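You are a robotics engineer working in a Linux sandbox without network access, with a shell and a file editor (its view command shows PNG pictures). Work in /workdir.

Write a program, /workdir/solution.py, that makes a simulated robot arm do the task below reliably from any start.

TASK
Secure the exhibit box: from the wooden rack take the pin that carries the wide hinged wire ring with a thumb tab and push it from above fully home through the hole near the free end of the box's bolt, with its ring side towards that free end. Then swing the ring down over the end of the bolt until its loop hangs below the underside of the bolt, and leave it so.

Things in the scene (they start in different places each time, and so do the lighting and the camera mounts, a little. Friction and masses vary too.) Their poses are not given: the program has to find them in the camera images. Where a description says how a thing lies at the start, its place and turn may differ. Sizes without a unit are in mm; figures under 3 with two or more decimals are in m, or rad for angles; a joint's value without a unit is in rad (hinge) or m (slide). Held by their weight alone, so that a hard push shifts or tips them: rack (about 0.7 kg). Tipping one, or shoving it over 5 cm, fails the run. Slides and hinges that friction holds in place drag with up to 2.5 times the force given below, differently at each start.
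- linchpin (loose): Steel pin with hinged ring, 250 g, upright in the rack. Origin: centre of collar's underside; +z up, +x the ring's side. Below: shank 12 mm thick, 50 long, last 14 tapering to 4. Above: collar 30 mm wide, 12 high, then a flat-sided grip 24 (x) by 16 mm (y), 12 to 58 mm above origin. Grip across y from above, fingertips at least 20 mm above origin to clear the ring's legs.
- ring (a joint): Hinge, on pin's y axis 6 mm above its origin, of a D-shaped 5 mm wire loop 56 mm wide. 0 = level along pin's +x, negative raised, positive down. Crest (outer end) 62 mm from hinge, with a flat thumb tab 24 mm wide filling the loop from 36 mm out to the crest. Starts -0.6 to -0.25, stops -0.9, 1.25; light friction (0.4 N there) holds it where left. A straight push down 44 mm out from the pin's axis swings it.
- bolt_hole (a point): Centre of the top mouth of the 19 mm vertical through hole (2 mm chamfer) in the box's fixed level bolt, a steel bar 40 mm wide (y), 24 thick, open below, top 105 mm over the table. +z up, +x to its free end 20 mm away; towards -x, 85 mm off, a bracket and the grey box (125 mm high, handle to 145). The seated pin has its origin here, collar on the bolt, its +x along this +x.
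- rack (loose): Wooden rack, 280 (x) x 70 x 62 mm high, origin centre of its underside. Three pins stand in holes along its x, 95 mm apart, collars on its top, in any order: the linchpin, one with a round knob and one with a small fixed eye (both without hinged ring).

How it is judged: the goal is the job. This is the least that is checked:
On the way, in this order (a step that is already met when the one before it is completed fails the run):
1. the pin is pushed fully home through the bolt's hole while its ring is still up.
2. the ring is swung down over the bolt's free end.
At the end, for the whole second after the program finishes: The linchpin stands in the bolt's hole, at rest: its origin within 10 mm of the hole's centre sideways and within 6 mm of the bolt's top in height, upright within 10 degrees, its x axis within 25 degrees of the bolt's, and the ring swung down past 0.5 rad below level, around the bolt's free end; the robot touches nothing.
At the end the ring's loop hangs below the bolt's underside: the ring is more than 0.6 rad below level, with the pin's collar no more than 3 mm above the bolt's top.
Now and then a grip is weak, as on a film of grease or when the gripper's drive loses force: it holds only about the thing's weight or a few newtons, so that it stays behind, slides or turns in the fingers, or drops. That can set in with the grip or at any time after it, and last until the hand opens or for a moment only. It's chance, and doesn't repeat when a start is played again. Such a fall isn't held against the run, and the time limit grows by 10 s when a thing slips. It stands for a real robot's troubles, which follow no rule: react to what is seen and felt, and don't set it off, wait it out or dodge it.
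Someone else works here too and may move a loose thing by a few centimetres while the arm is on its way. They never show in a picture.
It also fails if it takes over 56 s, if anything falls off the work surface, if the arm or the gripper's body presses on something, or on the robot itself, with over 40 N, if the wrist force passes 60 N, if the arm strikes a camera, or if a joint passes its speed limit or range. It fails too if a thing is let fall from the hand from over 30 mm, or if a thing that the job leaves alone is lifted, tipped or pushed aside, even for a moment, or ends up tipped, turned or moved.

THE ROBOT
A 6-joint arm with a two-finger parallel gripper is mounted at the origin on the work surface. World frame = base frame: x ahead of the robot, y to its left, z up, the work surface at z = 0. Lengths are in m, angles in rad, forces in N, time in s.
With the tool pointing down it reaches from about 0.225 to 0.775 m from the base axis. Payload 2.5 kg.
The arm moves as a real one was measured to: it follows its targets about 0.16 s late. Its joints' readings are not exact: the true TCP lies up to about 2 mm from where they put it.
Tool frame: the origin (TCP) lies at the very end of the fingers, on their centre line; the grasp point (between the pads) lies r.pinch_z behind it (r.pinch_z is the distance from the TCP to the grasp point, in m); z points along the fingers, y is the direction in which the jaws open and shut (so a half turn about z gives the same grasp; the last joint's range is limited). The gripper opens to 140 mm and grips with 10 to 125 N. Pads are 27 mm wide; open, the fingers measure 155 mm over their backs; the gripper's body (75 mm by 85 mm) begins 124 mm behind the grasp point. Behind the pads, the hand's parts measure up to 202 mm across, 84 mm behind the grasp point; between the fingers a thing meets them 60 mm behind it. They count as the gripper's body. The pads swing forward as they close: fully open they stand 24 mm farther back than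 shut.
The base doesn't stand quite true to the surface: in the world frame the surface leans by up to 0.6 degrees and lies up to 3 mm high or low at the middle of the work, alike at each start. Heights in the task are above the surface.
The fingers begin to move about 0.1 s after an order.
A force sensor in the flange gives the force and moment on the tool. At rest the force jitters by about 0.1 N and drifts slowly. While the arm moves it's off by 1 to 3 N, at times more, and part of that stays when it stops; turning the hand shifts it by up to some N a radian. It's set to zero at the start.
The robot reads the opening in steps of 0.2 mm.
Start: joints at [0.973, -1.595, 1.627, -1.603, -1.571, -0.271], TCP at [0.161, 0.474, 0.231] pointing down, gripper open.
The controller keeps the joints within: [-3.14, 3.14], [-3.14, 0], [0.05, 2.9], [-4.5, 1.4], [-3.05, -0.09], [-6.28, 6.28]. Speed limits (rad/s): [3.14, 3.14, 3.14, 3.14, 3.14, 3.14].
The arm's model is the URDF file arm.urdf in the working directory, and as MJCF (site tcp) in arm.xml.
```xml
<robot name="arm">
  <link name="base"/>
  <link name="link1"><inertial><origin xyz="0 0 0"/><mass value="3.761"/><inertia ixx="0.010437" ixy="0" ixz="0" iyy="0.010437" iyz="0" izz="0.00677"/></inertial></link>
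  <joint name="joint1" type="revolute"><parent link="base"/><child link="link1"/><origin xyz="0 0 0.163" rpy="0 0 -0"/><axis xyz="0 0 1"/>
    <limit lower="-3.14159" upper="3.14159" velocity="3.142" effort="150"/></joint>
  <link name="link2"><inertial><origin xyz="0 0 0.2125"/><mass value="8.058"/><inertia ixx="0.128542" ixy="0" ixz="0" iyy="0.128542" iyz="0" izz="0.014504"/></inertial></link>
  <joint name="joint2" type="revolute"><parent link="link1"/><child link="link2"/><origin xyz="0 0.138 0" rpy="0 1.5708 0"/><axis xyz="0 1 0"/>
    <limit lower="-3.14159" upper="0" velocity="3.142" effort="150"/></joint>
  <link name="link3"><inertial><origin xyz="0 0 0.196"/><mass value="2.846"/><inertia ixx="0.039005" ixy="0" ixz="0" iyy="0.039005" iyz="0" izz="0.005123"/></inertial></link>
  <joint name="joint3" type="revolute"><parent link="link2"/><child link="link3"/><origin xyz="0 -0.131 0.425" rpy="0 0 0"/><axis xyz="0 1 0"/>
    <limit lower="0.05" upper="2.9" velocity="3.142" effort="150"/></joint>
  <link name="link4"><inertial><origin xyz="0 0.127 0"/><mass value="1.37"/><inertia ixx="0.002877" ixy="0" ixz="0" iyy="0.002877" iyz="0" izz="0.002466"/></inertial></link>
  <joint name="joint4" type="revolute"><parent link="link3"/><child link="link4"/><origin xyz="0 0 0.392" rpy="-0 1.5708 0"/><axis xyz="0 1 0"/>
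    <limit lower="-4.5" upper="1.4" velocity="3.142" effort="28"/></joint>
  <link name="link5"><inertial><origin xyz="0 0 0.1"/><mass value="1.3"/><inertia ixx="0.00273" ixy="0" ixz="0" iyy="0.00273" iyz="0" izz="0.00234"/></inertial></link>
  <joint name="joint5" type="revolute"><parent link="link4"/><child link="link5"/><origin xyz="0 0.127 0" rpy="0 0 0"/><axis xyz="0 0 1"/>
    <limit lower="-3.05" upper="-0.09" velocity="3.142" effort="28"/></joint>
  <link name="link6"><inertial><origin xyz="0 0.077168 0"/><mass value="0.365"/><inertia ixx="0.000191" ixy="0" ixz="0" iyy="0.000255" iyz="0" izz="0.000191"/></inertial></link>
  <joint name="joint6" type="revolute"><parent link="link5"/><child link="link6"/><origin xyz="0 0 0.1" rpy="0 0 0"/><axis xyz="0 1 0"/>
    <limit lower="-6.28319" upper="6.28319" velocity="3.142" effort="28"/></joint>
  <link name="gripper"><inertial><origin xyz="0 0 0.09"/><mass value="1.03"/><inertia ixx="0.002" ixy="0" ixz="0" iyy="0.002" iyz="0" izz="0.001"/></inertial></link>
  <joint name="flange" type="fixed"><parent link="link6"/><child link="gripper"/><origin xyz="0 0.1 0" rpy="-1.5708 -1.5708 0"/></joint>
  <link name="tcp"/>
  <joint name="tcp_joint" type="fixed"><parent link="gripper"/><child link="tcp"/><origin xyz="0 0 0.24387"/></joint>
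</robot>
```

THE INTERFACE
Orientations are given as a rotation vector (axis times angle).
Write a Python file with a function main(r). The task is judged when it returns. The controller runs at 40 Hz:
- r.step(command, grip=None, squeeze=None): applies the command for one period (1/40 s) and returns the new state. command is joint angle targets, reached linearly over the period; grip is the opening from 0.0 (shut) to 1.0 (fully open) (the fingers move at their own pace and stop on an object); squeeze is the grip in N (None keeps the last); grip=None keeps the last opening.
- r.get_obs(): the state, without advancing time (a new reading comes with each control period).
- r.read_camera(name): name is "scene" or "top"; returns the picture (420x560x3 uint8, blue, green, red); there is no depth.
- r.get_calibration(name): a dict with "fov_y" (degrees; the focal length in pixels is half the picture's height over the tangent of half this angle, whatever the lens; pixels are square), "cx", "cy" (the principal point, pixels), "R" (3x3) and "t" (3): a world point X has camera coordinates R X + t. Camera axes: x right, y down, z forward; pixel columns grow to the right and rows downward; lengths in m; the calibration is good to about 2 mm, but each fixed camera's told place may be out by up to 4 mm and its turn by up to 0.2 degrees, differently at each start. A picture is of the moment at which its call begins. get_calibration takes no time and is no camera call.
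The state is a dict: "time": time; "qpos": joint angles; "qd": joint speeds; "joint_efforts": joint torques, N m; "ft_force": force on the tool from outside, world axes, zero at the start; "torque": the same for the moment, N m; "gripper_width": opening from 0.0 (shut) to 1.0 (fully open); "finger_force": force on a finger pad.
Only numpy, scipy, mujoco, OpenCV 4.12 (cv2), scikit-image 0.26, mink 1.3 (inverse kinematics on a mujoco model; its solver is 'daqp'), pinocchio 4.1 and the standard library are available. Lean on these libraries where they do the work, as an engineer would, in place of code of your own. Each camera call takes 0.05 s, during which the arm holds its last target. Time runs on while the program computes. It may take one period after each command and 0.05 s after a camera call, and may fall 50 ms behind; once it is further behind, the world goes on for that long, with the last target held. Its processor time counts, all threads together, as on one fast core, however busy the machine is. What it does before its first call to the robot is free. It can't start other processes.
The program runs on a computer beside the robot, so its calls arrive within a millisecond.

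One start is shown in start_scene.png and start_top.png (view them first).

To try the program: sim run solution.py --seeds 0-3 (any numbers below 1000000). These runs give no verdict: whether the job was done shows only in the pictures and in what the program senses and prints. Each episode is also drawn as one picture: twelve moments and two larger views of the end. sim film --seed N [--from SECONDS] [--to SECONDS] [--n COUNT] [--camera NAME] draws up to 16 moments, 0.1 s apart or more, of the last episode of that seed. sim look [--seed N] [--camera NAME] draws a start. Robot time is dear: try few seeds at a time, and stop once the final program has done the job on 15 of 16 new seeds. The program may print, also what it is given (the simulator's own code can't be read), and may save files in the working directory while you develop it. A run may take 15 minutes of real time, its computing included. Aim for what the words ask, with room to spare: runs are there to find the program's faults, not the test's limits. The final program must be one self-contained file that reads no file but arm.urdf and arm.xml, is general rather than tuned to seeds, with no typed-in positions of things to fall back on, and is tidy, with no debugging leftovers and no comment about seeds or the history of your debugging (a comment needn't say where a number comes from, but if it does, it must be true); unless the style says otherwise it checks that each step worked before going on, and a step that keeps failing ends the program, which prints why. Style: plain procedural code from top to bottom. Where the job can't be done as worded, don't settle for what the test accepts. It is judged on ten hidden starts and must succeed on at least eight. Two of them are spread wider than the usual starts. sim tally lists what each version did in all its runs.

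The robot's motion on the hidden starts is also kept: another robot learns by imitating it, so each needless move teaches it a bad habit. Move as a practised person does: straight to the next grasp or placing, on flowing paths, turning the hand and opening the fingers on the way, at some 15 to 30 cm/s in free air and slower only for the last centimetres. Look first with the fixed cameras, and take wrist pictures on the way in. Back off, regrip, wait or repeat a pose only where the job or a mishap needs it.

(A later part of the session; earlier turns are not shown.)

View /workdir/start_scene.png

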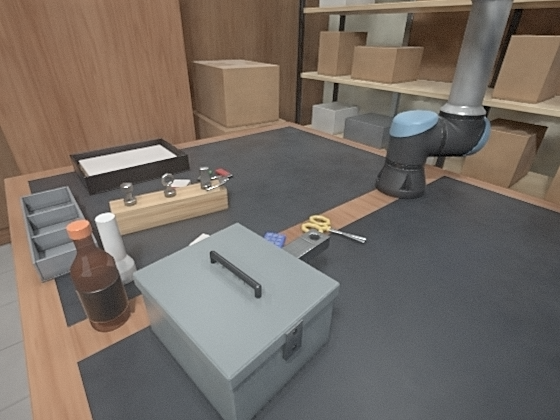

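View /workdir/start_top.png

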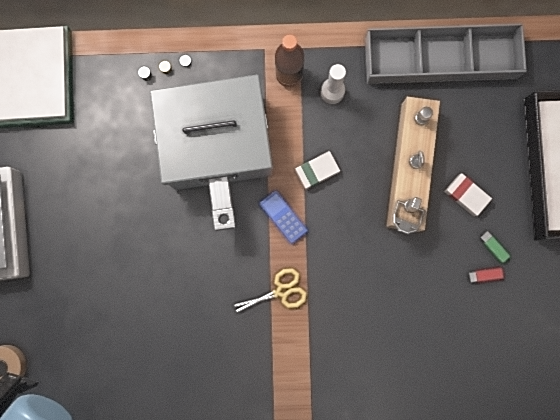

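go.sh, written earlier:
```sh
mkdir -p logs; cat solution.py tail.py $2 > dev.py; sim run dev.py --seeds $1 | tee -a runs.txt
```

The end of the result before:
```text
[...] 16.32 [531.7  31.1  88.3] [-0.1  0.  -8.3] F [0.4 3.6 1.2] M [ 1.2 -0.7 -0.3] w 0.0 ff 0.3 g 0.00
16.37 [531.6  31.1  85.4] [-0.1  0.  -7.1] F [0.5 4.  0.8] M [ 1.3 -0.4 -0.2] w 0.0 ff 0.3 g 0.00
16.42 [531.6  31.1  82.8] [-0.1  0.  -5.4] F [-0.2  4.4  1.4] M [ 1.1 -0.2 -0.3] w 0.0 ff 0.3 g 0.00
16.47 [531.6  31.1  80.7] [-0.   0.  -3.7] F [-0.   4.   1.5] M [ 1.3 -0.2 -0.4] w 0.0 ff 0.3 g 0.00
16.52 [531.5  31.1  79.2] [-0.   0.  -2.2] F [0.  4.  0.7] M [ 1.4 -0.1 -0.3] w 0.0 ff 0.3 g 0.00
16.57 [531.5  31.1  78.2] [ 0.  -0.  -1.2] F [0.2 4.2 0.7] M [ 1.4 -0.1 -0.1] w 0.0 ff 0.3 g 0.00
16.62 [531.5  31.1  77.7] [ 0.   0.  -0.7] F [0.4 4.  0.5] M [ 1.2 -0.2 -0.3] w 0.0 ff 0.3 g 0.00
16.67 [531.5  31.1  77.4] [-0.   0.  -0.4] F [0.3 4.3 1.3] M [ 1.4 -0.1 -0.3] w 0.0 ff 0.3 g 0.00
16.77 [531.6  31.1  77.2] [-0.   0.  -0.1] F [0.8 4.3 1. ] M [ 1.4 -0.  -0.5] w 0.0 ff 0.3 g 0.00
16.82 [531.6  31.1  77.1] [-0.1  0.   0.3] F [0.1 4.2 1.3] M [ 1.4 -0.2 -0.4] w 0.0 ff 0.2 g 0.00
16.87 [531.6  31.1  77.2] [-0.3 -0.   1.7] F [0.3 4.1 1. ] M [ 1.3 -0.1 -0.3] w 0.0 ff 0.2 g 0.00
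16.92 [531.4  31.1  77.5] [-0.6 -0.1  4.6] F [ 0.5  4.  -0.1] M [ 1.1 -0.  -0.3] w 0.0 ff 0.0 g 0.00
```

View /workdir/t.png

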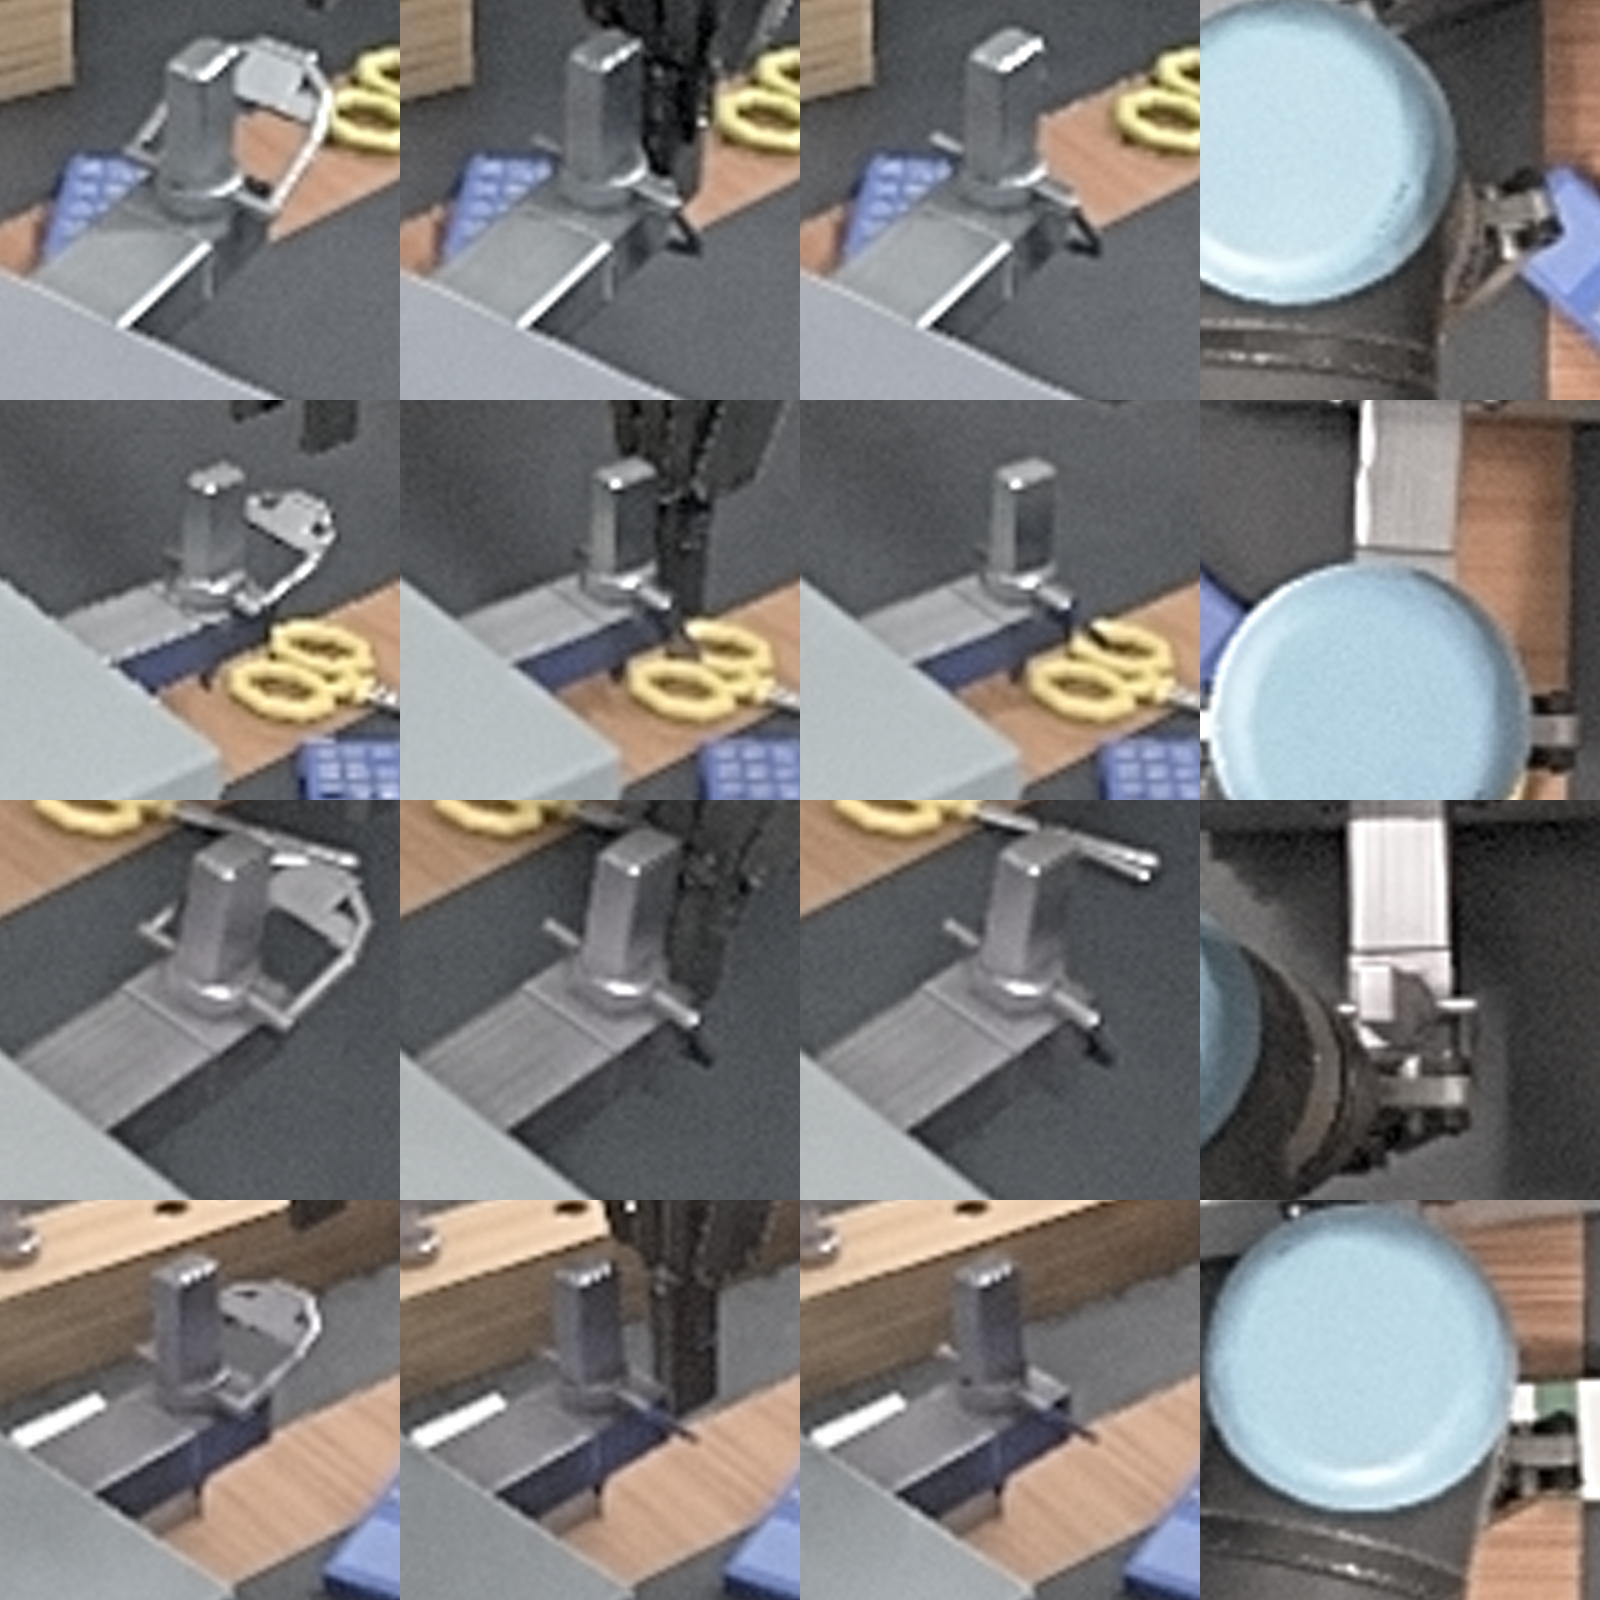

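```bash
cd /workdir; cat > solution.py <<'E'
"""Secure the exhibit box: take the linchpin from the rack, seat it in the bolt, swing its ring down.

Things are found by fitting edge models of them to the pictures of the two fixed cameras.
A pose is (x, y, z, yaw, pitch, roll); the pin's pose has the ring's angle as a seventh entry.
The hand's pose is that of the TCP, with zero pitch and roll when it points straight down.
"""
import cv2
import mink
import mujoco
import numpy as np
from scipy.optimize import least_squares
from scipy.spatial.transform import Rotation

cv2.setNumThreads(1)

DT = 1 / 40
RACK_TOP = 0.062
SLOTS = (-0.095, 0.0, 0.095)
BOLT_TOP = 0.105
SHANK = 0.050
HINGE = np.array([0, 0, 0.006])
CREST = 0.062

GRASP_HEIGHT = 0.028    # fingertips above the pin's origin
HOVER_HEIGHT = 0.085
CARRY_HEIGHT = 0.205    # pin's origin above the table: its tip clears the box's handle
STROKE = 0.140
OPEN, AJAR, SHUT = 0.055, 0.036, 0.0
SQUEEZE = 40
FAST, BRISK, SLOW = 0.28, 0.15, 0.06
TURN_RATE = 1.3
TRIES = 4


# ---------------------------------------------------------------- poses

def rotation(pose):
    return Rotation.from_euler("ZYX", pose[..., 3:6]).as_matrix()


def pose_from(position, R):
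    return np.r_[position, Rotation.from_matrix(R).as_euler("ZYX")]


def compose(a, b):
    return pose_from(a[:3] + rotation(a) @ b[:3], rotation(a) @ rotation(b))


def inverse(a):
    return pose_from(-rotation(a).T @ a[:3], rotation(a).T)


def shifted(pose, x=0.0, z=0.0):
    """The pose moved along its own x and z."""
    return compose(pose, np.array([x, 0, z, 0, 0, 0]))


def raised(pose, height):
    return pose + np.array([0, 0, height, 0, 0, 0])


def wrap(angle):
    return (angle + np.pi) % (2 * np.pi) - np.pi


# ---------------------------------------------------------------- models (sizes in mm)

def line(a, b, count, radius=0.0):
    """Edge samples (point, direction, sideways offset); a rod with a radius has two outlines."""
    a, b = np.array(a, float), np.array(b, float)
    points = (a + np.outer((np.arange(count) + 0.5) / count, b - a)) / 1000
    along = np.tile((b - a) / np.linalg.norm(b - a), (count, 1))
    offsets = (radius, -radius) if radius else (0.0,)
    return np.vstack([np.c_[points, along, np.full(count, o / 1000)] for o in offsets])


def chain(corners, count, radius=0.0):
    return np.vstack([line(a, b, count, radius) for a, b in zip(corners, corners[1:])])


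def circle(radius, z, count):
    angles = np.linspace(0, 2 * np.pi, count + 1)
    return chain([(radius * np.cos(a), radius * np.sin(a), z) for a in angles], 1)


def oblong(x, y, z):
    return [(x, y, z), (-x, y, z), (-x, -y, z), (x, -y, z), (x, y, z)]


def spots(points):
    return np.array(points, float) / 1000


BOLT_PARTS = [circle(10, 0, 18), line((20, -19, 0), (20, 19, 0), 18),
              line((-60, 20, 0), (19, 20, 0), 18), line((-60, -20, 0), (19, -20, 0), 18)]
BOLT_EDGES = np.vstack(BOLT_PARTS)
RACK_EDGES = np.vstack([line((-138, y, z), (138, y, z), 16) for y in (35, -35) for z in (0, 62)]
                       + [line((x, -34, 62), (x, 34, 62), 10) for x in (140, -140)])
RACK_WOOD = spots([(x, y, 62) for x in range(-130, 131, 20) for y in (-27, 27)])
RACK_PINS = spots([(1000 * x + d, 0, 72) for x in SLOTS for d in (-6, 6)])
ARC = [(34 + 28 * np.sin(a), 28 * np.cos(a), 0) for a in np.linspace(0, np.pi, 6)]
RING_EDGES = np.vstack([chain(ARC, 3, 2.5), line((36, -24, 0), (36, 24, 0), 14)]
                       + [line((2, y, 0), (34, y, 0), 6, 2.5) for y in (28, -28)]
                       + [line((0, 0.6 * y, 0), (0, y, 0), 3, 2.5) for y in (27, -27)])
RING_STEEL = spots([(x, y, 0) for x in (39, 43) for y in range(-24, 25, 12)]
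                   + [(x, y, 0) for x in (49, 56) for y in (-8, 8)]
                   + [(x, y, 0) for x in (0, 10, 20) for y in (-28, 28)] + ARC)
HEAD_EDGES = np.vstack([chain(oblong(12, 8, 58), 4), circle(15, 0, 10), circle(15, 12, 10)]
                       + [line((x, y, 14), (x, y, 56), 5) for x, y, _ in oblong(12, 8, 0)[:4]])
HEAD_STEEL = spots([(x, y, z) for x, y, _ in oblong(9, 6, 0)[:4] for z in (6, 30, 55)])
SHANK_EDGES = np.vstack([line((0, 0, -8), (0, 0, -36), 10, 6), line((0, 0, -38), (0, 0, -43), 2, 4.7),
                         line((0, 0, -43), (0, 0, -48), 2, 3.3), line((0, 0, 0), (0, 0, 12), 3, 15),
                         circle(15, 0, 12)])


# ---------------------------------------------------------------- pictures

def read_calibration(r, name):
    cal = r.get_calibration(name)
    focal = 210 / np.tan(np.radians(cal["fov_y"]) / 2)
    K = np.array([[focal, 0, cal["cx"]], [0, focal, cal["cy"]], [0, 0, 1]])
    R = np.array(cal["R"])
    return dict(name=name, focal=focal, KR=K @ R, eye=-R.T @ np.array(cal["t"]))


def look(r, camera):
    """A picture, with maps of its brightness, its wood colour and its oriented edge strength."""
    image = cv2.GaussianBlur(r.read_camera(camera["name"]).astype(np.float32), (0, 0), 0.6)
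    colours = cv2.transform(image, np.float32([[1 / 3, 1 / 3, 1 / 3], [-1, 0, 1], [-0.5, 1, -0.5]]))
    gx, gy = cv2.Sobel(colours, -1, 1, 0, scale=1 / 8), cv2.Sobel(colours, -1, 0, 1, scale=1 / 8)
    xx, xy, yy = (cv2.transform(g, np.ones((1, 3), np.float32)) for g in (gx * gx, gx * gy, gy * gy))
    contrast = cv2.GaussianBlur(xx + yy, (0, 0), 2.5) + 25
    blue, green, red = cv2.split(image)
    warm = np.clip(((red - blue) / (red + 20) - 0.10) / 0.12, 0, 1)
    not_red = np.clip(5 * (green - blue) / np.maximum(red - blue, 1) - 0.5, 0, 1)
    return dict(camera=camera, image=image, grey=cv2.extractChannel(colours, 0), wood=warm * not_red,
                edges=cv2.merge([xx / contrast, xy / contrast, yy / contrast]))


def project(camera, points):
    p = (points - camera["eye"]) @ camera["KR"].T
    return p[..., :2] / p[..., 2:]


def sample(picture, pixels):
    return cv2.remap(picture, pixels.astype(np.float32), None, cv2.INTER_LINEAR)


def place(points, origins, Rs):
    return points @ Rs.swapaxes(1, 2) + origins[:, None]


def outline(camera, model, origins, Rs):
    """Pixels and image directions of a model's edge samples, for a batch of poses."""
    to_image = (camera["KR"] @ Rs).swapaxes(1, 2)
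    p = model[:, :3] @ to_image + ((origins - camera["eye"]) @ camera["KR"].T)[:, None]
    d = model[:, 3:6] @ to_image
    u, v = p[..., 0] / p[..., 2], p[..., 1] / p[..., 2]
    du, dv = d[..., 0] - u * d[..., 2], d[..., 1] - v * d[..., 2]
    length = np.sqrt(du * du + dv * dv) + 1e-9
    du, dv = du / length, dv / length
    offset = model[:, 6] * camera["focal"] / p[..., 2]
    return np.dstack([u - dv * offset, v + du * offset]), du, dv


def edge_support(view, model, origins, Rs):
    """How well the picture's edges lie along each edge sample, for a batch of poses."""
    pixels, du, dv = outline(view["camera"], model, origins, Rs)
    J = sample(view["edges"], pixels)
    along = J[..., 0] * du * du + 2 * J[..., 1] * du * dv + J[..., 2] * dv * dv
    return np.sqrt(np.abs(J[..., 0] + J[..., 2] - along)) - np.sqrt(np.abs(along))


def wood_share(view, points, origins, Rs):
    return sample(view["wood"], project(view["camera"], place(points, origins, Rs))).mean(1)


def bolt_score(view, poses):
    support = edge_support(view, BOLT_EDGES, poses[:, :3], rotation(poses))
    parts = support.reshape(len(poses), len(BOLT_PARTS), -1).mean(2)
    return (parts.mean(1) + parts.min(1)) / 2


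def rack_score(view, poses):
    frames = poses[:, :3], rotation(poses)
    return (edge_support(view, RACK_EDGES, *frames).mean(1) + wood_share(view, RACK_WOOD, *frames)
            - 0.5 * wood_share(view, RACK_PINS, *frames))


def pin_frames(poses):
    Rs = rotation(poses)
    swing = Rotation.from_rotvec(np.outer(poses[:, 6], [0, 1, 0])).as_matrix()
    return (poses[:, :3], Rs), (poses[:, :3] + Rs @ HINGE, Rs @ swing)


def pin_score(view, poses, body_edges=HEAD_EDGES):
    body, ring = pin_frames(poses)
    return (0.4 * edge_support(view, body_edges, *body).mean(1)
            + 0.6 * edge_support(view, RING_EDGES, *ring).mean(1))


def racked_pin_score(view, poses):
    body, ring = pin_frames(poses)
    wood = wood_share(view, HEAD_STEEL, *body) + wood_share(view, RING_STEEL, *ring)
    return pin_score(view, poses) + 0.3 * (1 - wood)


def refine(score, start, spread, rounds=10, count=100):
    """Climb a batch score from a start by a shrinking random search; returns the best and its score."""
    random = np.random.default_rng(0)
    best, spread = np.array(start, float), np.array(spread, float)
    for _ in range(rounds):
        trials = best + spread * random.uniform(-1, 1, (count, len(best)))
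        trials[0] = best
        scores = score(trials)
        best = trials[scores.argmax()]
        spread *= 0.7
    return best, scores.max()


def best_fit(fits):
    return max(fits, key=lambda fit: fit[1])


def plan_view(view, key, height, cell):
    """One of a picture's maps, resampled on a level grid over the work area."""
    axes = np.arange(0.15, 0.85, cell), np.arange(-0.55, 0.55, cell), [height]
    grid = np.stack(np.meshgrid(*axes, indexing="ij"), -1)[:, :, 0]
    return sample(view[key], project(view["camera"], grid)), grid


def strongest_peaks(response, count, gap):
    rows, cols = np.nonzero(response == cv2.dilate(response, np.ones((gap, gap), np.uint8)))
    order = np.argsort(-response[rows, cols])[:count]
    return rows[order], cols[order]


# ---------------------------------------------------------------- finding things

def find_bolt(top):
    """Try the bolt's outline on every spot that looks like a hole in an even surface."""
    cell = 0.002
    grey, grid = plan_view(top, "grey", BOLT_TOP, cell)
    radius = np.hypot(*np.mgrid[-9:10, -9:10]) * cell
    disc, rim = radius < 0.008, (radius > 0.012) & (radius < 0.018)
    disc, rim = disc / disc.sum(), rim / rim.sum()
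    rim_mean = cv2.filter2D(grey, -1, rim)
    rim_spread = np.sqrt(np.abs(cv2.filter2D(grey * grey, -1, rim) - rim_mean ** 2))
    hole_like = np.abs(rim_mean - cv2.filter2D(grey, -1, disc)) / (rim_spread + 10)
    starts = []
    for centre in grid[strongest_peaks(hole_like, 30, 7)]:
        poses = np.array([[*centre, yaw, 0, 0] for yaw in np.radians(np.arange(0, 360, 6))])
        starts.append(best_fit(zip(poses, bolt_score(top, poses))))
    starts.sort(key=lambda fit: -fit[1])
    return best_fit(refine(lambda p: bolt_score(top, p), start, [0.003, 0.003, 0, 0.08, 0, 0], 8, 60)
                    for start, _ in starts[:3])


def find_rack(top):
    """Find a wooden oblong of the rack's size with steel in its slots."""
    cell = 0.005
    wood, grid = plan_view(top, "wood", RACK_TOP, cell)
    dx, dy = np.mgrid[-34:35, -34:35] * cell
    starts = []
    for yaw in np.radians(np.arange(-90, 90, 6)):
        u, v = np.abs(dx * np.cos(yaw) + dy * np.sin(yaw)), np.abs(dy * np.cos(yaw) - dx * np.sin(yaw))
        slots = np.minimum(np.hypot(u, v), np.hypot(u - SLOTS[2], v)) < 0.013
        inside = (u < 0.14) & (v < 0.035) & ~slots
        around = (u < 0.16) & (v < 0.055) & ~inside & ~slots
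        kernel = inside / inside.sum() - 0.5 * around / around.sum() - 0.4 * slots / slots.sum()
        _, value, _, (col, row) = cv2.minMaxLoc(cv2.filter2D(wood, -1, kernel))
        starts.append(([*grid[row, col, :2], 0, yaw, 0, 0], value))
    starts.sort(key=lambda fit: -fit[1])
    return best_fit(refine(lambda p: rack_score(top, p), start, [0.008, 0.008, 0, 0.06, 0, 0], 8, 60)
                    for start, _ in starts[:3])


def find_racked_pin(top, rack):
    """Try the linchpin's outline in each of the rack's slots."""
    fits = []
    for slot in SLOTS:
        centre = shifted(rack, slot, RACK_TOP)[:3]
        poses = np.array([[*centre, yaw, 0, 0, ring] for yaw in np.radians(np.arange(0, 360, 6))
                          for ring in (-0.6, -0.3)])
        start = poses[racked_pin_score(top, poses).argmax()]
        fits.append(refine(lambda p: racked_pin_score(top, p), start, [0.004, 0.004, 0, 0.1, 0, 0, 0.15]))
    return best_fit(fits)


def reconcile(cameras, points, sightings):
    """Correct both calibrations, within their tolerances, so that they agree on the sighted points.

    A sighting is (camera index, point index, the place that camera alone gives). Returns the points.
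    """
    pixels = [project(cameras[c], place_seen) for c, _, place_seen in sightings]

    def unpack(x):
        corrected = [dict(camera, eye=camera["eye"] + 0.003 * e[:3],
                          KR=camera["KR"] @ Rotation.from_rotvec(0.002 * e[3:]).as_matrix())
                     for camera, e in zip(cameras, x[:12].reshape(2, 6))]
        return corrected, points + [0, 0, 0.002 * x[12]] + x[13:].reshape(-1, 3) * [0.05, 0.05, 0.001]

    def residuals(x):
        corrected, moved = unpack(x)
        misses = [project(corrected[c], moved[p]) - pixel for (c, p, _), pixel in zip(sightings, pixels)]
        return np.r_[x, np.ravel(misses) / 0.4]

    corrected, moved = unpack(least_squares(residuals, np.zeros(13 + points.size), method="lm").x)
    for camera, correction in zip(cameras, corrected):
        camera.update(correction)
    return moved


def survey(r, cameras):
    """Find bolt, rack and pin from above, and sharpen their places with the scene camera."""
    top, scene = look(r, cameras[0]), look(r, cameras[1])
    bolt, bolt_fit = find_bolt(top)
    rack, rack_fit = find_rack(top)
    pin, pin_fit = find_racked_pin(top, rack)
    print("fits", bolt_fit, rack_fit, pin_fit)  #DBG
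    for name, fit, least in (("bolt", bolt_fit, 0.55), ("rack", rack_fit, 0.9), ("linchpin", pin_fit, 0.4)):
        if fit < least:
            raise RuntimeError(f"the {name} can't be found")

    sightings = [(0, 0, bolt[:3]), (0, 1, pin[:3])]
    side_bolt, fit = refine(lambda p: bolt_score(scene, p), bolt, [0.012, 0.012, 0, 0.02, 0, 0], 10, 150)
    print("side bolt", side_bolt - bolt, fit)  #DBG
    if fit > 0.5:
        sightings.append((1, 0, side_bolt[:3]))
    side_pin, fit = refine(lambda p: pin_score(scene, p), pin, [0.012, 0.012, 0, 0.02, 0, 0, 0.1], 10, 150)
    print("side pin", side_pin - pin, fit)  #DBG
    if fit > 0.25:
        sightings.append((1, 1, side_pin[:3]))
    bolt_place, pin_place = reconcile(cameras, np.array([bolt[:3], pin[:3]]), sightings)
    rack[:3] += pin_place - pin[:3]
    print("fused", bolt_place - bolt[:3], pin_place - pin[:3], bolt, pin, rack)  #DBG
    bolt[:3], pin[:3] = bolt_place, pin_place
    return bolt, rack, pin, scene


def held_pin(scene, hand, hold, ring):
    """The pin's pose in the hand as the scene camera shows it: it may have slid or turned between the pads."""
    nominal = compose(hand, hold)
    pivot = np.array([0, 0, GRASP_HEIGHT + 0.015])

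    def poses_of(slips):
        Rs = rotation(nominal) @ Rotation.from_rotvec(np.outer(slips[:, 3], [0, 1, 0])).as_matrix()
        origins = nominal[:3] + (pivot + slips[:, :3]) @ rotation(nominal).T - Rs @ pivot
        return np.c_[origins, Rotation.from_matrix(Rs).as_euler("ZYX"), slips[:, 4]]

    def score(slips):
        doubt = np.log1p((slips[:, :4] / [0.004, 0.002, 0.004, 0.05]) ** 2) @ [0.015, 0.04, 0.015, 0.015]
        return pin_score(scene, poses_of(slips), SHANK_EDGES) - doubt

    slip, fit = refine(score, [0, 0, 0, 0, ring], [0.004, 0.002, 0.004, 0.02, 0.1], 7, 80)
    print("held", slip, fit)  #DBG
    if fit < 0.3:
        slip, fit = best_fit([(slip, fit)] + [
            refine(score, [0, 0, drop, 0, ring], [0.008, 0.002, 0.008, 0.3, 0.15], 12, 200)
            for drop in (0.006, -0.008, -0.02)])
        print("held wide", slip, fit)  #DBG
    return compose(inverse(hand), poses_of(slip[None])[0]) if fit > 0.2 else hold


# ---------------------------------------------------------------- moving the arm

SMOOTHING = np.hanning(16)[1:-1] / np.hanning(16).sum()
POINT_DOWN = np.diag([1.0, -1.0, -1.0])


def connect(r):
    """The arm's state. Its targets are a running mean over the trail of a point that makes for each goal."""
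    model = mujoco.MjModel.from_xml_path("arm.xml")
    arm = dict(r=r, obs=r.get_obs(), opening=OPEN, sensed=mink.Configuration(model),
               target=mink.Configuration(model), limits=[mink.ConfigurationLimit(model)],
               task=mink.FrameTask("tcp", "site", position_cost=1.0, orientation_cost=0.3))
    arm["target"].update(arm["obs"]["qpos"])
    arm["trail"] = np.tile(hand_pose(arm), (len(SMOOTHING), 1))
    return arm


def hand_pose(arm):
    arm["sensed"].update(arm["r"].get_obs()["qpos"])
    tcp = arm["sensed"].get_transform_frame_to_world("tcp", "site")
    return pose_from(tcp.translation(), tcp.rotation().as_matrix() @ POINT_DOWN)


def gap_to(goal, pose):
    return np.r_[goal[:3] - pose[:3], wrap(goal[3:6] - pose[3:6])]


def advance(arm, goal, speed):
    """One control period towards a goal; True once the head of the trail is there."""
    gap = gap_to(goal, arm["trail"][-1])
    periods = max(np.linalg.norm(gap[:3]) / speed, np.abs(gap[3:]).max() / TURN_RATE) / DT
    arm["trail"] = np.vstack([arm["trail"][1:], arm["trail"][-1] + gap / max(periods, 1)])
    pose = SMOOTHING @ arm["trail"]
    turn = mink.SO3.from_matrix(rotation(pose) @ POINT_DOWN)
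    arm["task"].set_target(mink.SE3.from_rotation_and_translation(turn, pose[:3]))
    for _ in range(2):
        velocity = mink.solve_ik(arm["target"], [arm["task"]], DT, "daqp", damping=1e-6, limits=arm["limits"])
        arm["target"].integrate_inplace(velocity, DT)
    arm["obs"] = arm["r"].step(arm["target"].q, grip=arm["opening"] / STROKE, squeeze=SQUEEZE)
    return periods <= 1


def halt(arm):
    """Stop at once where the hand is."""
    arm["trail"][:] = arm["trail"][-1] + gap_to(hand_pose(arm), arm["trail"][-1])


def move(arm, goal, speed, alarm=None, within=None):
    """Make for a goal and flow on into the next move, or wait until the hand is within a distance of it.

    Returns False as soon as the alarm goes off.
    """
    waited = 0
    while waited < 30:
        arrived = advance(arm, goal, speed)
        if alarm and alarm():
            return False
        if arrived and (within is None or np.linalg.norm(hand_pose(arm)[:3] - goal[:3]) < within):
            break
        waited += arrived
    return True


def hold_still(arm, seconds):
    for _ in range(round(seconds / DT)):
        advance(arm, arm["trail"][-1], SLOW)


def finger_gap(arm):
    return arm["obs"]["gripper_width"] * STROKE


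def holding(arm):
    return 0.011 < finger_gap(arm) < 0.019


def bump_alarm(arm, limit):
    """An alarm for a force on the tool that differs from the present one by more than a limit."""
    rest = arm["obs"]["ft_force"].copy()
    return lambda: np.linalg.norm(arm["obs"]["ft_force"] - rest) > limit


# ---------------------------------------------------------------- the job

def hand_at(arm, pose, x=0.0, z=0.0):
    """A hand pose at an offset from a thing, jaws across its y, in the nearer of the two ways round."""
    goal = shifted(pose, x, z)
    if abs(wrap(goal[3] - arm["trail"][-1, 3])) > np.pi / 2:
        goal = compose(goal, np.array([0, 0, 0, np.pi, 0, 0]))
    return goal


def grasp(arm, pin):
    """Go down around the pin's grip and close on it."""
    goal = hand_at(arm, pin, z=GRASP_HEIGHT)
    if not move(arm, goal, 0.09, bump_alarm(arm, 9), within=0.003):
        halt(arm)
        return False
    arm["opening"] = SHUT
    hold_still(arm, 0.4)
    return holding(arm)


def carry(arm, bolt, hold):
    """Draw the pin straight up and bring it over the hole; False if it leaves the fingers."""
    def lost():
        return not holding(arm)

    start = arm["trail"][-1]
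    over_hole = compose(shifted(bolt, z=CARRY_HEIGHT - BOLT_TOP), inverse(hold))
    return (move(arm, raised(start, SHANK), BRISK, lost)
            and move(arm, raised(start, over_hole[2] - start[2]), FAST, lost)
            and move(arm, over_hole, FAST, lost)
            and move(arm, raised(over_hole, -0.015), BRISK, lost, within=0.008))


def insert(arm, bolt, hold):
    """Lower the pin into the hole, giving way sideways, until its collar lands. True if it is home."""
    seat = compose(bolt, inverse(hold))
    move(arm, raised(seat, SHANK + 0.008), 0.1, lambda: not holding(arm))
    rest = arm["obs"]["ft_force"].copy()
    while holding(arm):
        height = hand_pose(arm)[2] - seat[2]
        force = arm["obs"]["ft_force"] - rest
        if height > SHANK + 0.006:
            rest += 0.2 * force
        if force[2] > 8 or height < -0.005:
            break
        give = np.clip(force[:2] - np.clip(force[:2], -1.5, 1.5), -10, 10) * 0.0012 * DT
        seat[:2] += give
        arm["trail"][:, :2] += give
        ahead = arm["trail"][-1, 2] - seat[2]
        speed = 0.03 if ahead > SHANK - 0.014 else SLOW if ahead > 0.005 else 0.014
        advance(arm, raised(seat, -0.008), speed)
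    print("seat", hand_pose(arm) - compose(bolt, inverse(hold)), arm["obs"]["ft_force"] - rest)  #DBG
    halt(arm)
    return hand_pose(arm)[2] - seat[2] < 0.007


def seated_pin(scene, bolt, ring):
    return refine(lambda p: pin_score(scene, p), np.r_[bolt, ring], [0.004, 0.004, 0.002, 0.1, 0.03, 0.03, 0.15], 8, 80)


def secure_box(r):
    cameras = read_calibration(r, "top"), read_calibration(r, "scene")
    bolt, rack, pin, first = survey(r, cameras)
    arm = connect(r)
    move(arm, hand_at(arm, pin, z=0.14), FAST)
    r.read_camera("top"); r.read_camera("scene")  #DBG
    move(arm, hand_at(arm, pin, z=HOVER_HEIGHT), BRISK, within=0.012)
    r.read_camera("top")  #DBG
    scene = look(r, cameras[1])
    px = project(cameras[1], place(RING_STEEL, *pin_frames(pin[None])[1]))
    print("change", np.abs(sample(scene["image"], px) - sample(first["image"], px)).mean())  #DBG
    if not grasp(arm, pin):
        raise RuntimeError("missed")
    hold = compose(inverse(arm["trail"][-1]), pin)
    if not carry(arm, bolt, hold):
        print("LOST", arm["obs"]["time"], hand_pose(arm))
        halt(arm); hold_still(arm, 0.5); r.read_camera("scene")
        move(arm, np.array([0.3, 0.35, 0.25, 0, 0, 0]), FAST, within=0.003); r.read_camera("top"); r.read_camera("scene")
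        raise RuntimeError("lost")
    hand = hand_pose(arm)
    hold = held_pin(look(r, cameras[1]), hand, hold, pin[6])
    if not insert(arm, bolt, hold):
        r.read_camera("scene")
        raise RuntimeError("not in")
    seated = np.r_[compose(hand_pose(arm), hold)[:2], bolt[2:]]
    arm["opening"] = AJAR
    hold_still(arm, 0.15)
    move(arm, hand_at(arm, seated, z=0.06), 0.12)
    move(arm, hand_at(arm, seated, 0.047, 0.06), 0.12, within=0.012)
    arm["opening"] = SHUT
    hold_still(arm, DT)
    fit = seated_pin(look(r, cameras[1]), bolt, pin[6])
    print("seated", fit[0] - np.r_[bolt, 0], fit[1])
    alarm = bump_alarm(arm, 8)
    ok = (move(arm, hand_at(arm, seated, 0.050, 0.0), 0.08, alarm) and move(arm, hand_at(arm, seated, 0.050, -0.012), SLOW, alarm)
          and move(arm, hand_at(arm, seated, 0.045, -0.031), 0.04, alarm, within=0.001))
    print("push", ok, hand_pose(arm) - seated)
    if not ok: halt(arm)
    move(arm, hand_at(arm, seated, 0.065, 0.075), BRISK, within=0.003)
    r.read_camera("scene"); r.read_camera("top")


def main(r):
    try:
        secure_box(r)
    except RuntimeError as trouble:
        print("Gave up:", trouble)
E
sh go.sh 8-15
```

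```text
seed 8: ran (14.48 s, 0.13 s of it while the program computed)
  peaks (forces smoothed over 0.04 s; joint_speed as a share of its limit): {'wrist_N': 11.77, 'joint_speed': 0.44}
  printed:
    LOG 90592
    fits 1.4416097411148274 2.096669979957731 0.6575410771046731
    side bolt [ 0.0008  0.0013  0.     -0.0076  0.      0.    ] 1.2549370255893193
    side pin [ 0.0005  0.0025  0.     -0.0093  0.      0.     -0.0174] 0.41180969352953745
    fused [-0.0003  0.0002 -0.0002] [-0.0004  0.0004 -0.0003] [0.4695 0.1878 0.105  3.3518 0.     0.    ] [ 0.5209 -0.0748  0.062   2.7888  0.      0.     -0.5758] [ 0.616  -0.0897 -0.0003 -0.1756  0.      0.    ]
    change 7.863496
    held [-0.0006  0.0003  0.0012 -0.0242 -0.577 ] 0.6543964042986571
    seat [-0.0001 -0.      0.0006 -0.     -0.0003 -0.0001] [-0.0364 -0.0123  9.4834]
    seated [-0.      0.     -0.0004  0.0423 -0.0172 -0.0081 -0.5637] 0.5898475955606055
    push True [-0.0442 -0.0094 -0.0303 -6.2832 -0.     -0.    ]
seed 9: ran (15.22 s, 0.14 s of it while the program computed)
  peaks (forces smoothed over 0.04 s; joint_speed as a share of its limit): {'wrist_N': 14.52, 'joint_speed': 0.4}
  printed:
    LOG 87261
    fits 1.4141056766670133 1.9936196292482107 0.6458775699664336
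    side bolt [-0.0087 -0.0008  0.      0.0037  0.      0.    ] 1.2425407096559171
    side pin [-0.0089  0.0016  0.     -0.0071  0.      0.     -0.0657] 0.419559594039039
    fused [-0.0048 -0.0006  0.0007] [-0.0053  0.0005  0.0003] [0.4997 0.2052 0.105  2.9426 0.     0.    ] [ 0.6082 -0.1532  0.062   2.7837  0.      0.     -0.5862] [ 0.6032 -0.1528  0.0003 -0.1688  0.      0.    ]
    change 3.735752
    held [-0.0003  0.      0.004  -0.0166 -0.5127] 0.5719178394895227
    seat [-0.     -0.      0.0023 -0.     -0.0002  0.0001] [-1.9003 -0.7837 12.1689]
    seated [-0.0001 -0.0005  0.0012 -0.0133 -0.0141  0.0003 -0.5237] 0.5107955050017337
    push True [-0.0443  0.0089 -0.0302 -0.      0.0001  0.    ]
seed 10: ran (16.02 s, 0.23 s of it while the program computed)
  peaks (forces smoothed over 0.04 s; joint_speed as a share of its limit): {'wrist_N': 11.76, 'joint_speed': 0.36}
  printed:
    LOG 82420
    fits 1.3179478268319442 2.0014308277948136 0.6898031067173064
    side bolt [-0.0014  0.0016  0.      0.0186  0.      0.    ] 0.8432059658415165
    side pin [-0.0002  0.0023  0.      0.0202  0.      0.      0.1281] 0.3616276232811304
    fused [-0.0005  0.0011  0.0001] [-0.0002  0.0011 -0.0001] [0.4308 0.146  0.105  3.2662 0.     0.    ] [ 0.6131 -0.2578  0.062   2.4821  0.      0.     -0.441 ] [ 0.6138 -0.258  -0.0001 -0.4104  0.      0.    ]
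    change 9.084327
    held [ 0.0009 -0.0006  0.0019  0.0018 -0.4049] 0.4761699785836454
    seat [-0.0001  0.     -0.0005  0.     -0.0005 -0.0001] [-2.6445  0.4362 13.2937]
    seated [-0.0009  0.0003 -0.0015  0.0298 -0.012   0.0037 -0.4086] 0.48690158904610514
    push True [-0.0448 -0.0056 -0.0303 -6.2832 -0.     -0.    ]
seed 11: ran (14.91 s, 0.13 s of it while the program computed)
  peaks (forces smoothed over 0.04 s; joint_speed as a share of its limit): {'wrist_N': 9.41, 'joint_speed': 0.23}
  printed:
    LOG 7230
    fits 1.4515816687277923 2.0761418723285496 0.6509611122224757
    side bolt [ 0.0016 -0.0039  0.      0.0166  0.      0.    ] 1.153886807409555
    side pin [ 0.0017 -0.0014  0.     -0.0157  0.      0.     -0.0382] 0.3431842985893884
    fused [ 0.0009 -0.0022  0.0003] [ 0.0007 -0.0018 -0.0001] [0.5524 0.0607 0.105  3.347  0.     0.    ] [ 0.6104 -0.183   0.062   3.2854  0.      0.     -0.5608] [ 0.6119 -0.1849 -0.0001  0.3162  0.      0.    ]
    change 9.4361725
    held [-0.0007  0.0002  0.0026  0.0015 -0.5762] 0.4009999694688094
    seat [-0.0002  0.      0.0013 -0.      0.0007  0.0003] [-1.6497  2.7877 11.9736]
    seated [-0.0001  0.0018  0.0012  0.065  -0.0128 -0.0042 -0.5268] 0.4774521658212596
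    push True [-0.0442 -0.0092 -0.0302 -3.1416 -0.     -0.    ]
seed 12: ran (15.72 s, 0.09 s of it while the program computed)
  peaks (forces smoothed over 0.04 s; joint_speed as a share of its limit): {'wrist_N': 10.56, 'joint_speed': 0.32}
  printed:
    LOG 13900
    fits 1.3581069803671557 1.8052565904468127 0.8995470024570996
    side bolt [-0.0011 -0.0007  0.      0.0059  0.      0.    ] 1.3416132632304572
    side pin [ 0.0004  0.0021  0.      0.0064  0.      0.     -0.0315] 0.5360436040784663
    fused [-0.0009 -0.0007  0.0002] [-0.0007 -0.0003 -0.0002] [0.5442 0.195  0.105  2.9043 0.     0.    ] [ 0.3945 -0.2807  0.062   3.0196  0.      0.     -0.3097] [ 0.4889 -0.2964 -0.0002 -0.1691  0.      0.    ]
    change 2.1306794
    held [ 0.0018  0.      0.0011  0.0059 -0.2431] 0.46881784780405605
    seat [-0.0001 -0.      0.001  -0.      0.0005 -0.0002] [-2.3143 -0.7533 10.7745]
    seated [ 0.0008 -0.0003 -0.0004  0.0402 -0.022   0.03   -0.2314] 0.6257467414189879
    push True [-0.0439  0.0106 -0.0303 -3.1416  0.0001 -0.    ]
seed 13: ran (15.58 s, 0.13 s of it while the program computed)
  peaks (forces smoothed over 0.04 s; joint_speed as a share of its limit): {'wrist_N': 8.86, 'joint_speed': 0.25}
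  printed:
    LOG 70912
    fits 1.4386721826736366 1.9682652807520553 0.7753824264561918
    side bolt [-0.0072 -0.0028  0.      0.0045  0.      0.    ] 1.2507047675647227
    side pin [-0.0096 -0.0042  0.     -0.0176  0.      0.     -0.0652] 0.39001057308688347
    fused [-0.0034 -0.0015  0.0005] [-0.0043 -0.0006  0.0009] [0.5143 0.2421 0.105  3.4567 0.     0.    ] [ 0.5453 -0.202   0.062   3.1269  0.      0.     -0.4496] [ 0.4468 -0.1864  0.0009 -0.1759  0.      0.    ]
    change 2.810059
    held [ 0.002  -0.0016  0.0004  0.0042 -0.4854] 0.4615911324974183
    seat [-0.0002 -0.     -0.0002  0.      0.0007  0.0001] [-3.3436 -0.7373 13.6866]
    seated [ 0.0005  0.0014 -0.0007  0.0382 -0.0108 -0.0113 -0.451 ] 0.6509279719550567
    push True [-0.0429 -0.014  -0.0302 -3.1416 -0.0001  0.    ]
seed 14: ran (14.97 s, 0.14 s of it while the program computed)
  peaks (forces smoothed over 0.04 s; joint_speed as a share of its limit): {'wrist_N': 14.22, 'joint_speed': 0.48}
  printed:
    LOG 84528
    fits 1.3751533078828482 1.8176755727408784 0.9955161300277136
    side bolt [ 0.0024 -0.0017  0.      0.0172  0.      0.    ] 1.0582792706097202
    side pin [ 0.0015 -0.0012  0.      0.0229  0.      0.     -0.0424] 0.31900101006894466
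    fused [ 0.001  -0.0014 -0.0001] [ 0.0007 -0.0011 -0.    ] [0.4338 0.0641 0.105  3.3906 0.     0.    ] [ 0.3823 -0.2376  0.062   2.5976  0.      0.     -0.233 ] [ 0.4731 -0.2689 -0.     -0.3097  0.      0.    ]
    change 1.6183583
    held [ 0.0027 -0.0004  0.0002 -0.0175 -0.2461] 0.42051073324516736
    seat [-0.0004 -0.0005  0.0003 -0.     -0.0004 -0.    ] [-2.0846 -0.1876 12.3086]
    seated [ 0.0013  0.0014  0.0012  0.0113 -0.0187  0.006  -0.228 ] 0.5038242993496789
    push True [-0.0438 -0.0111 -0.0302 -6.2832  0.0001  0.    ]
seed 15: ran (15.71 s, 0.13 s of it while the program computed)
  peaks (forces smoothed over 0.04 s; joint_speed as a share of its limit): {'wrist_N': 14.51, 'joint_speed': 0.28}
  printed:
    LOG 91902
    fits 1.3349357737319765 1.9778324408615489 1.0045741799267887
    side bolt [ 0.0002 -0.0031  0.     -0.0019  0.      0.    ] 1.3546644137403547
    side pin [-0.0003  0.0026  0.      0.0077  0.      0.     -0.1413] 0.4609983019700685
    fused [-0.0013 -0.0029 -0.0001] [-0.0019 -0.0018 -0.0003] [0.4715 0.2539 0.105  3.339  0.     0.    ] [ 0.4573 -0.2445  0.062   3.1961  0.      0.     -0.2829] [ 0.4548 -0.2455 -0.0003 -0.0439  0.      0.    ]
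    change 16.09941
    held [-0.      0.0003  0.0035  0.0054 -0.3413] 0.5878738467306254
    seat [-0.0001 -0.      0.0024 -0.      0.0003  0.    ] [-2.0872 -0.2911 11.9138]
    seated [-0.0007  0.0013  0.0016  0.0119 -0.0259 -0.0051 -0.2921] 0.6821415017162281
    push True [-0.0443 -0.0089 -0.0302 -3.1416 -0.      0.    ]
seed 8 drawn, picture: /workdir/pics/film_22_8.png
seed 9 drawn, picture: /workdir/pics/film_22_9.png
seed 10 drawn, picture: /workdir/pics/film_22_10.png
seed 11 drawn, picture: /workdir/pics/film_22_11.png
seed 12 drawn, picture: /workdir/pics/film_22_12.png
seed 13 drawn, picture: /workdir/pics/film_22_13.png
seed 14 drawn, picture: /workdir/pics/film_22_14.png
seed 15 drawn, picture: /workdir/pics/film_22_15.png
8 run
```

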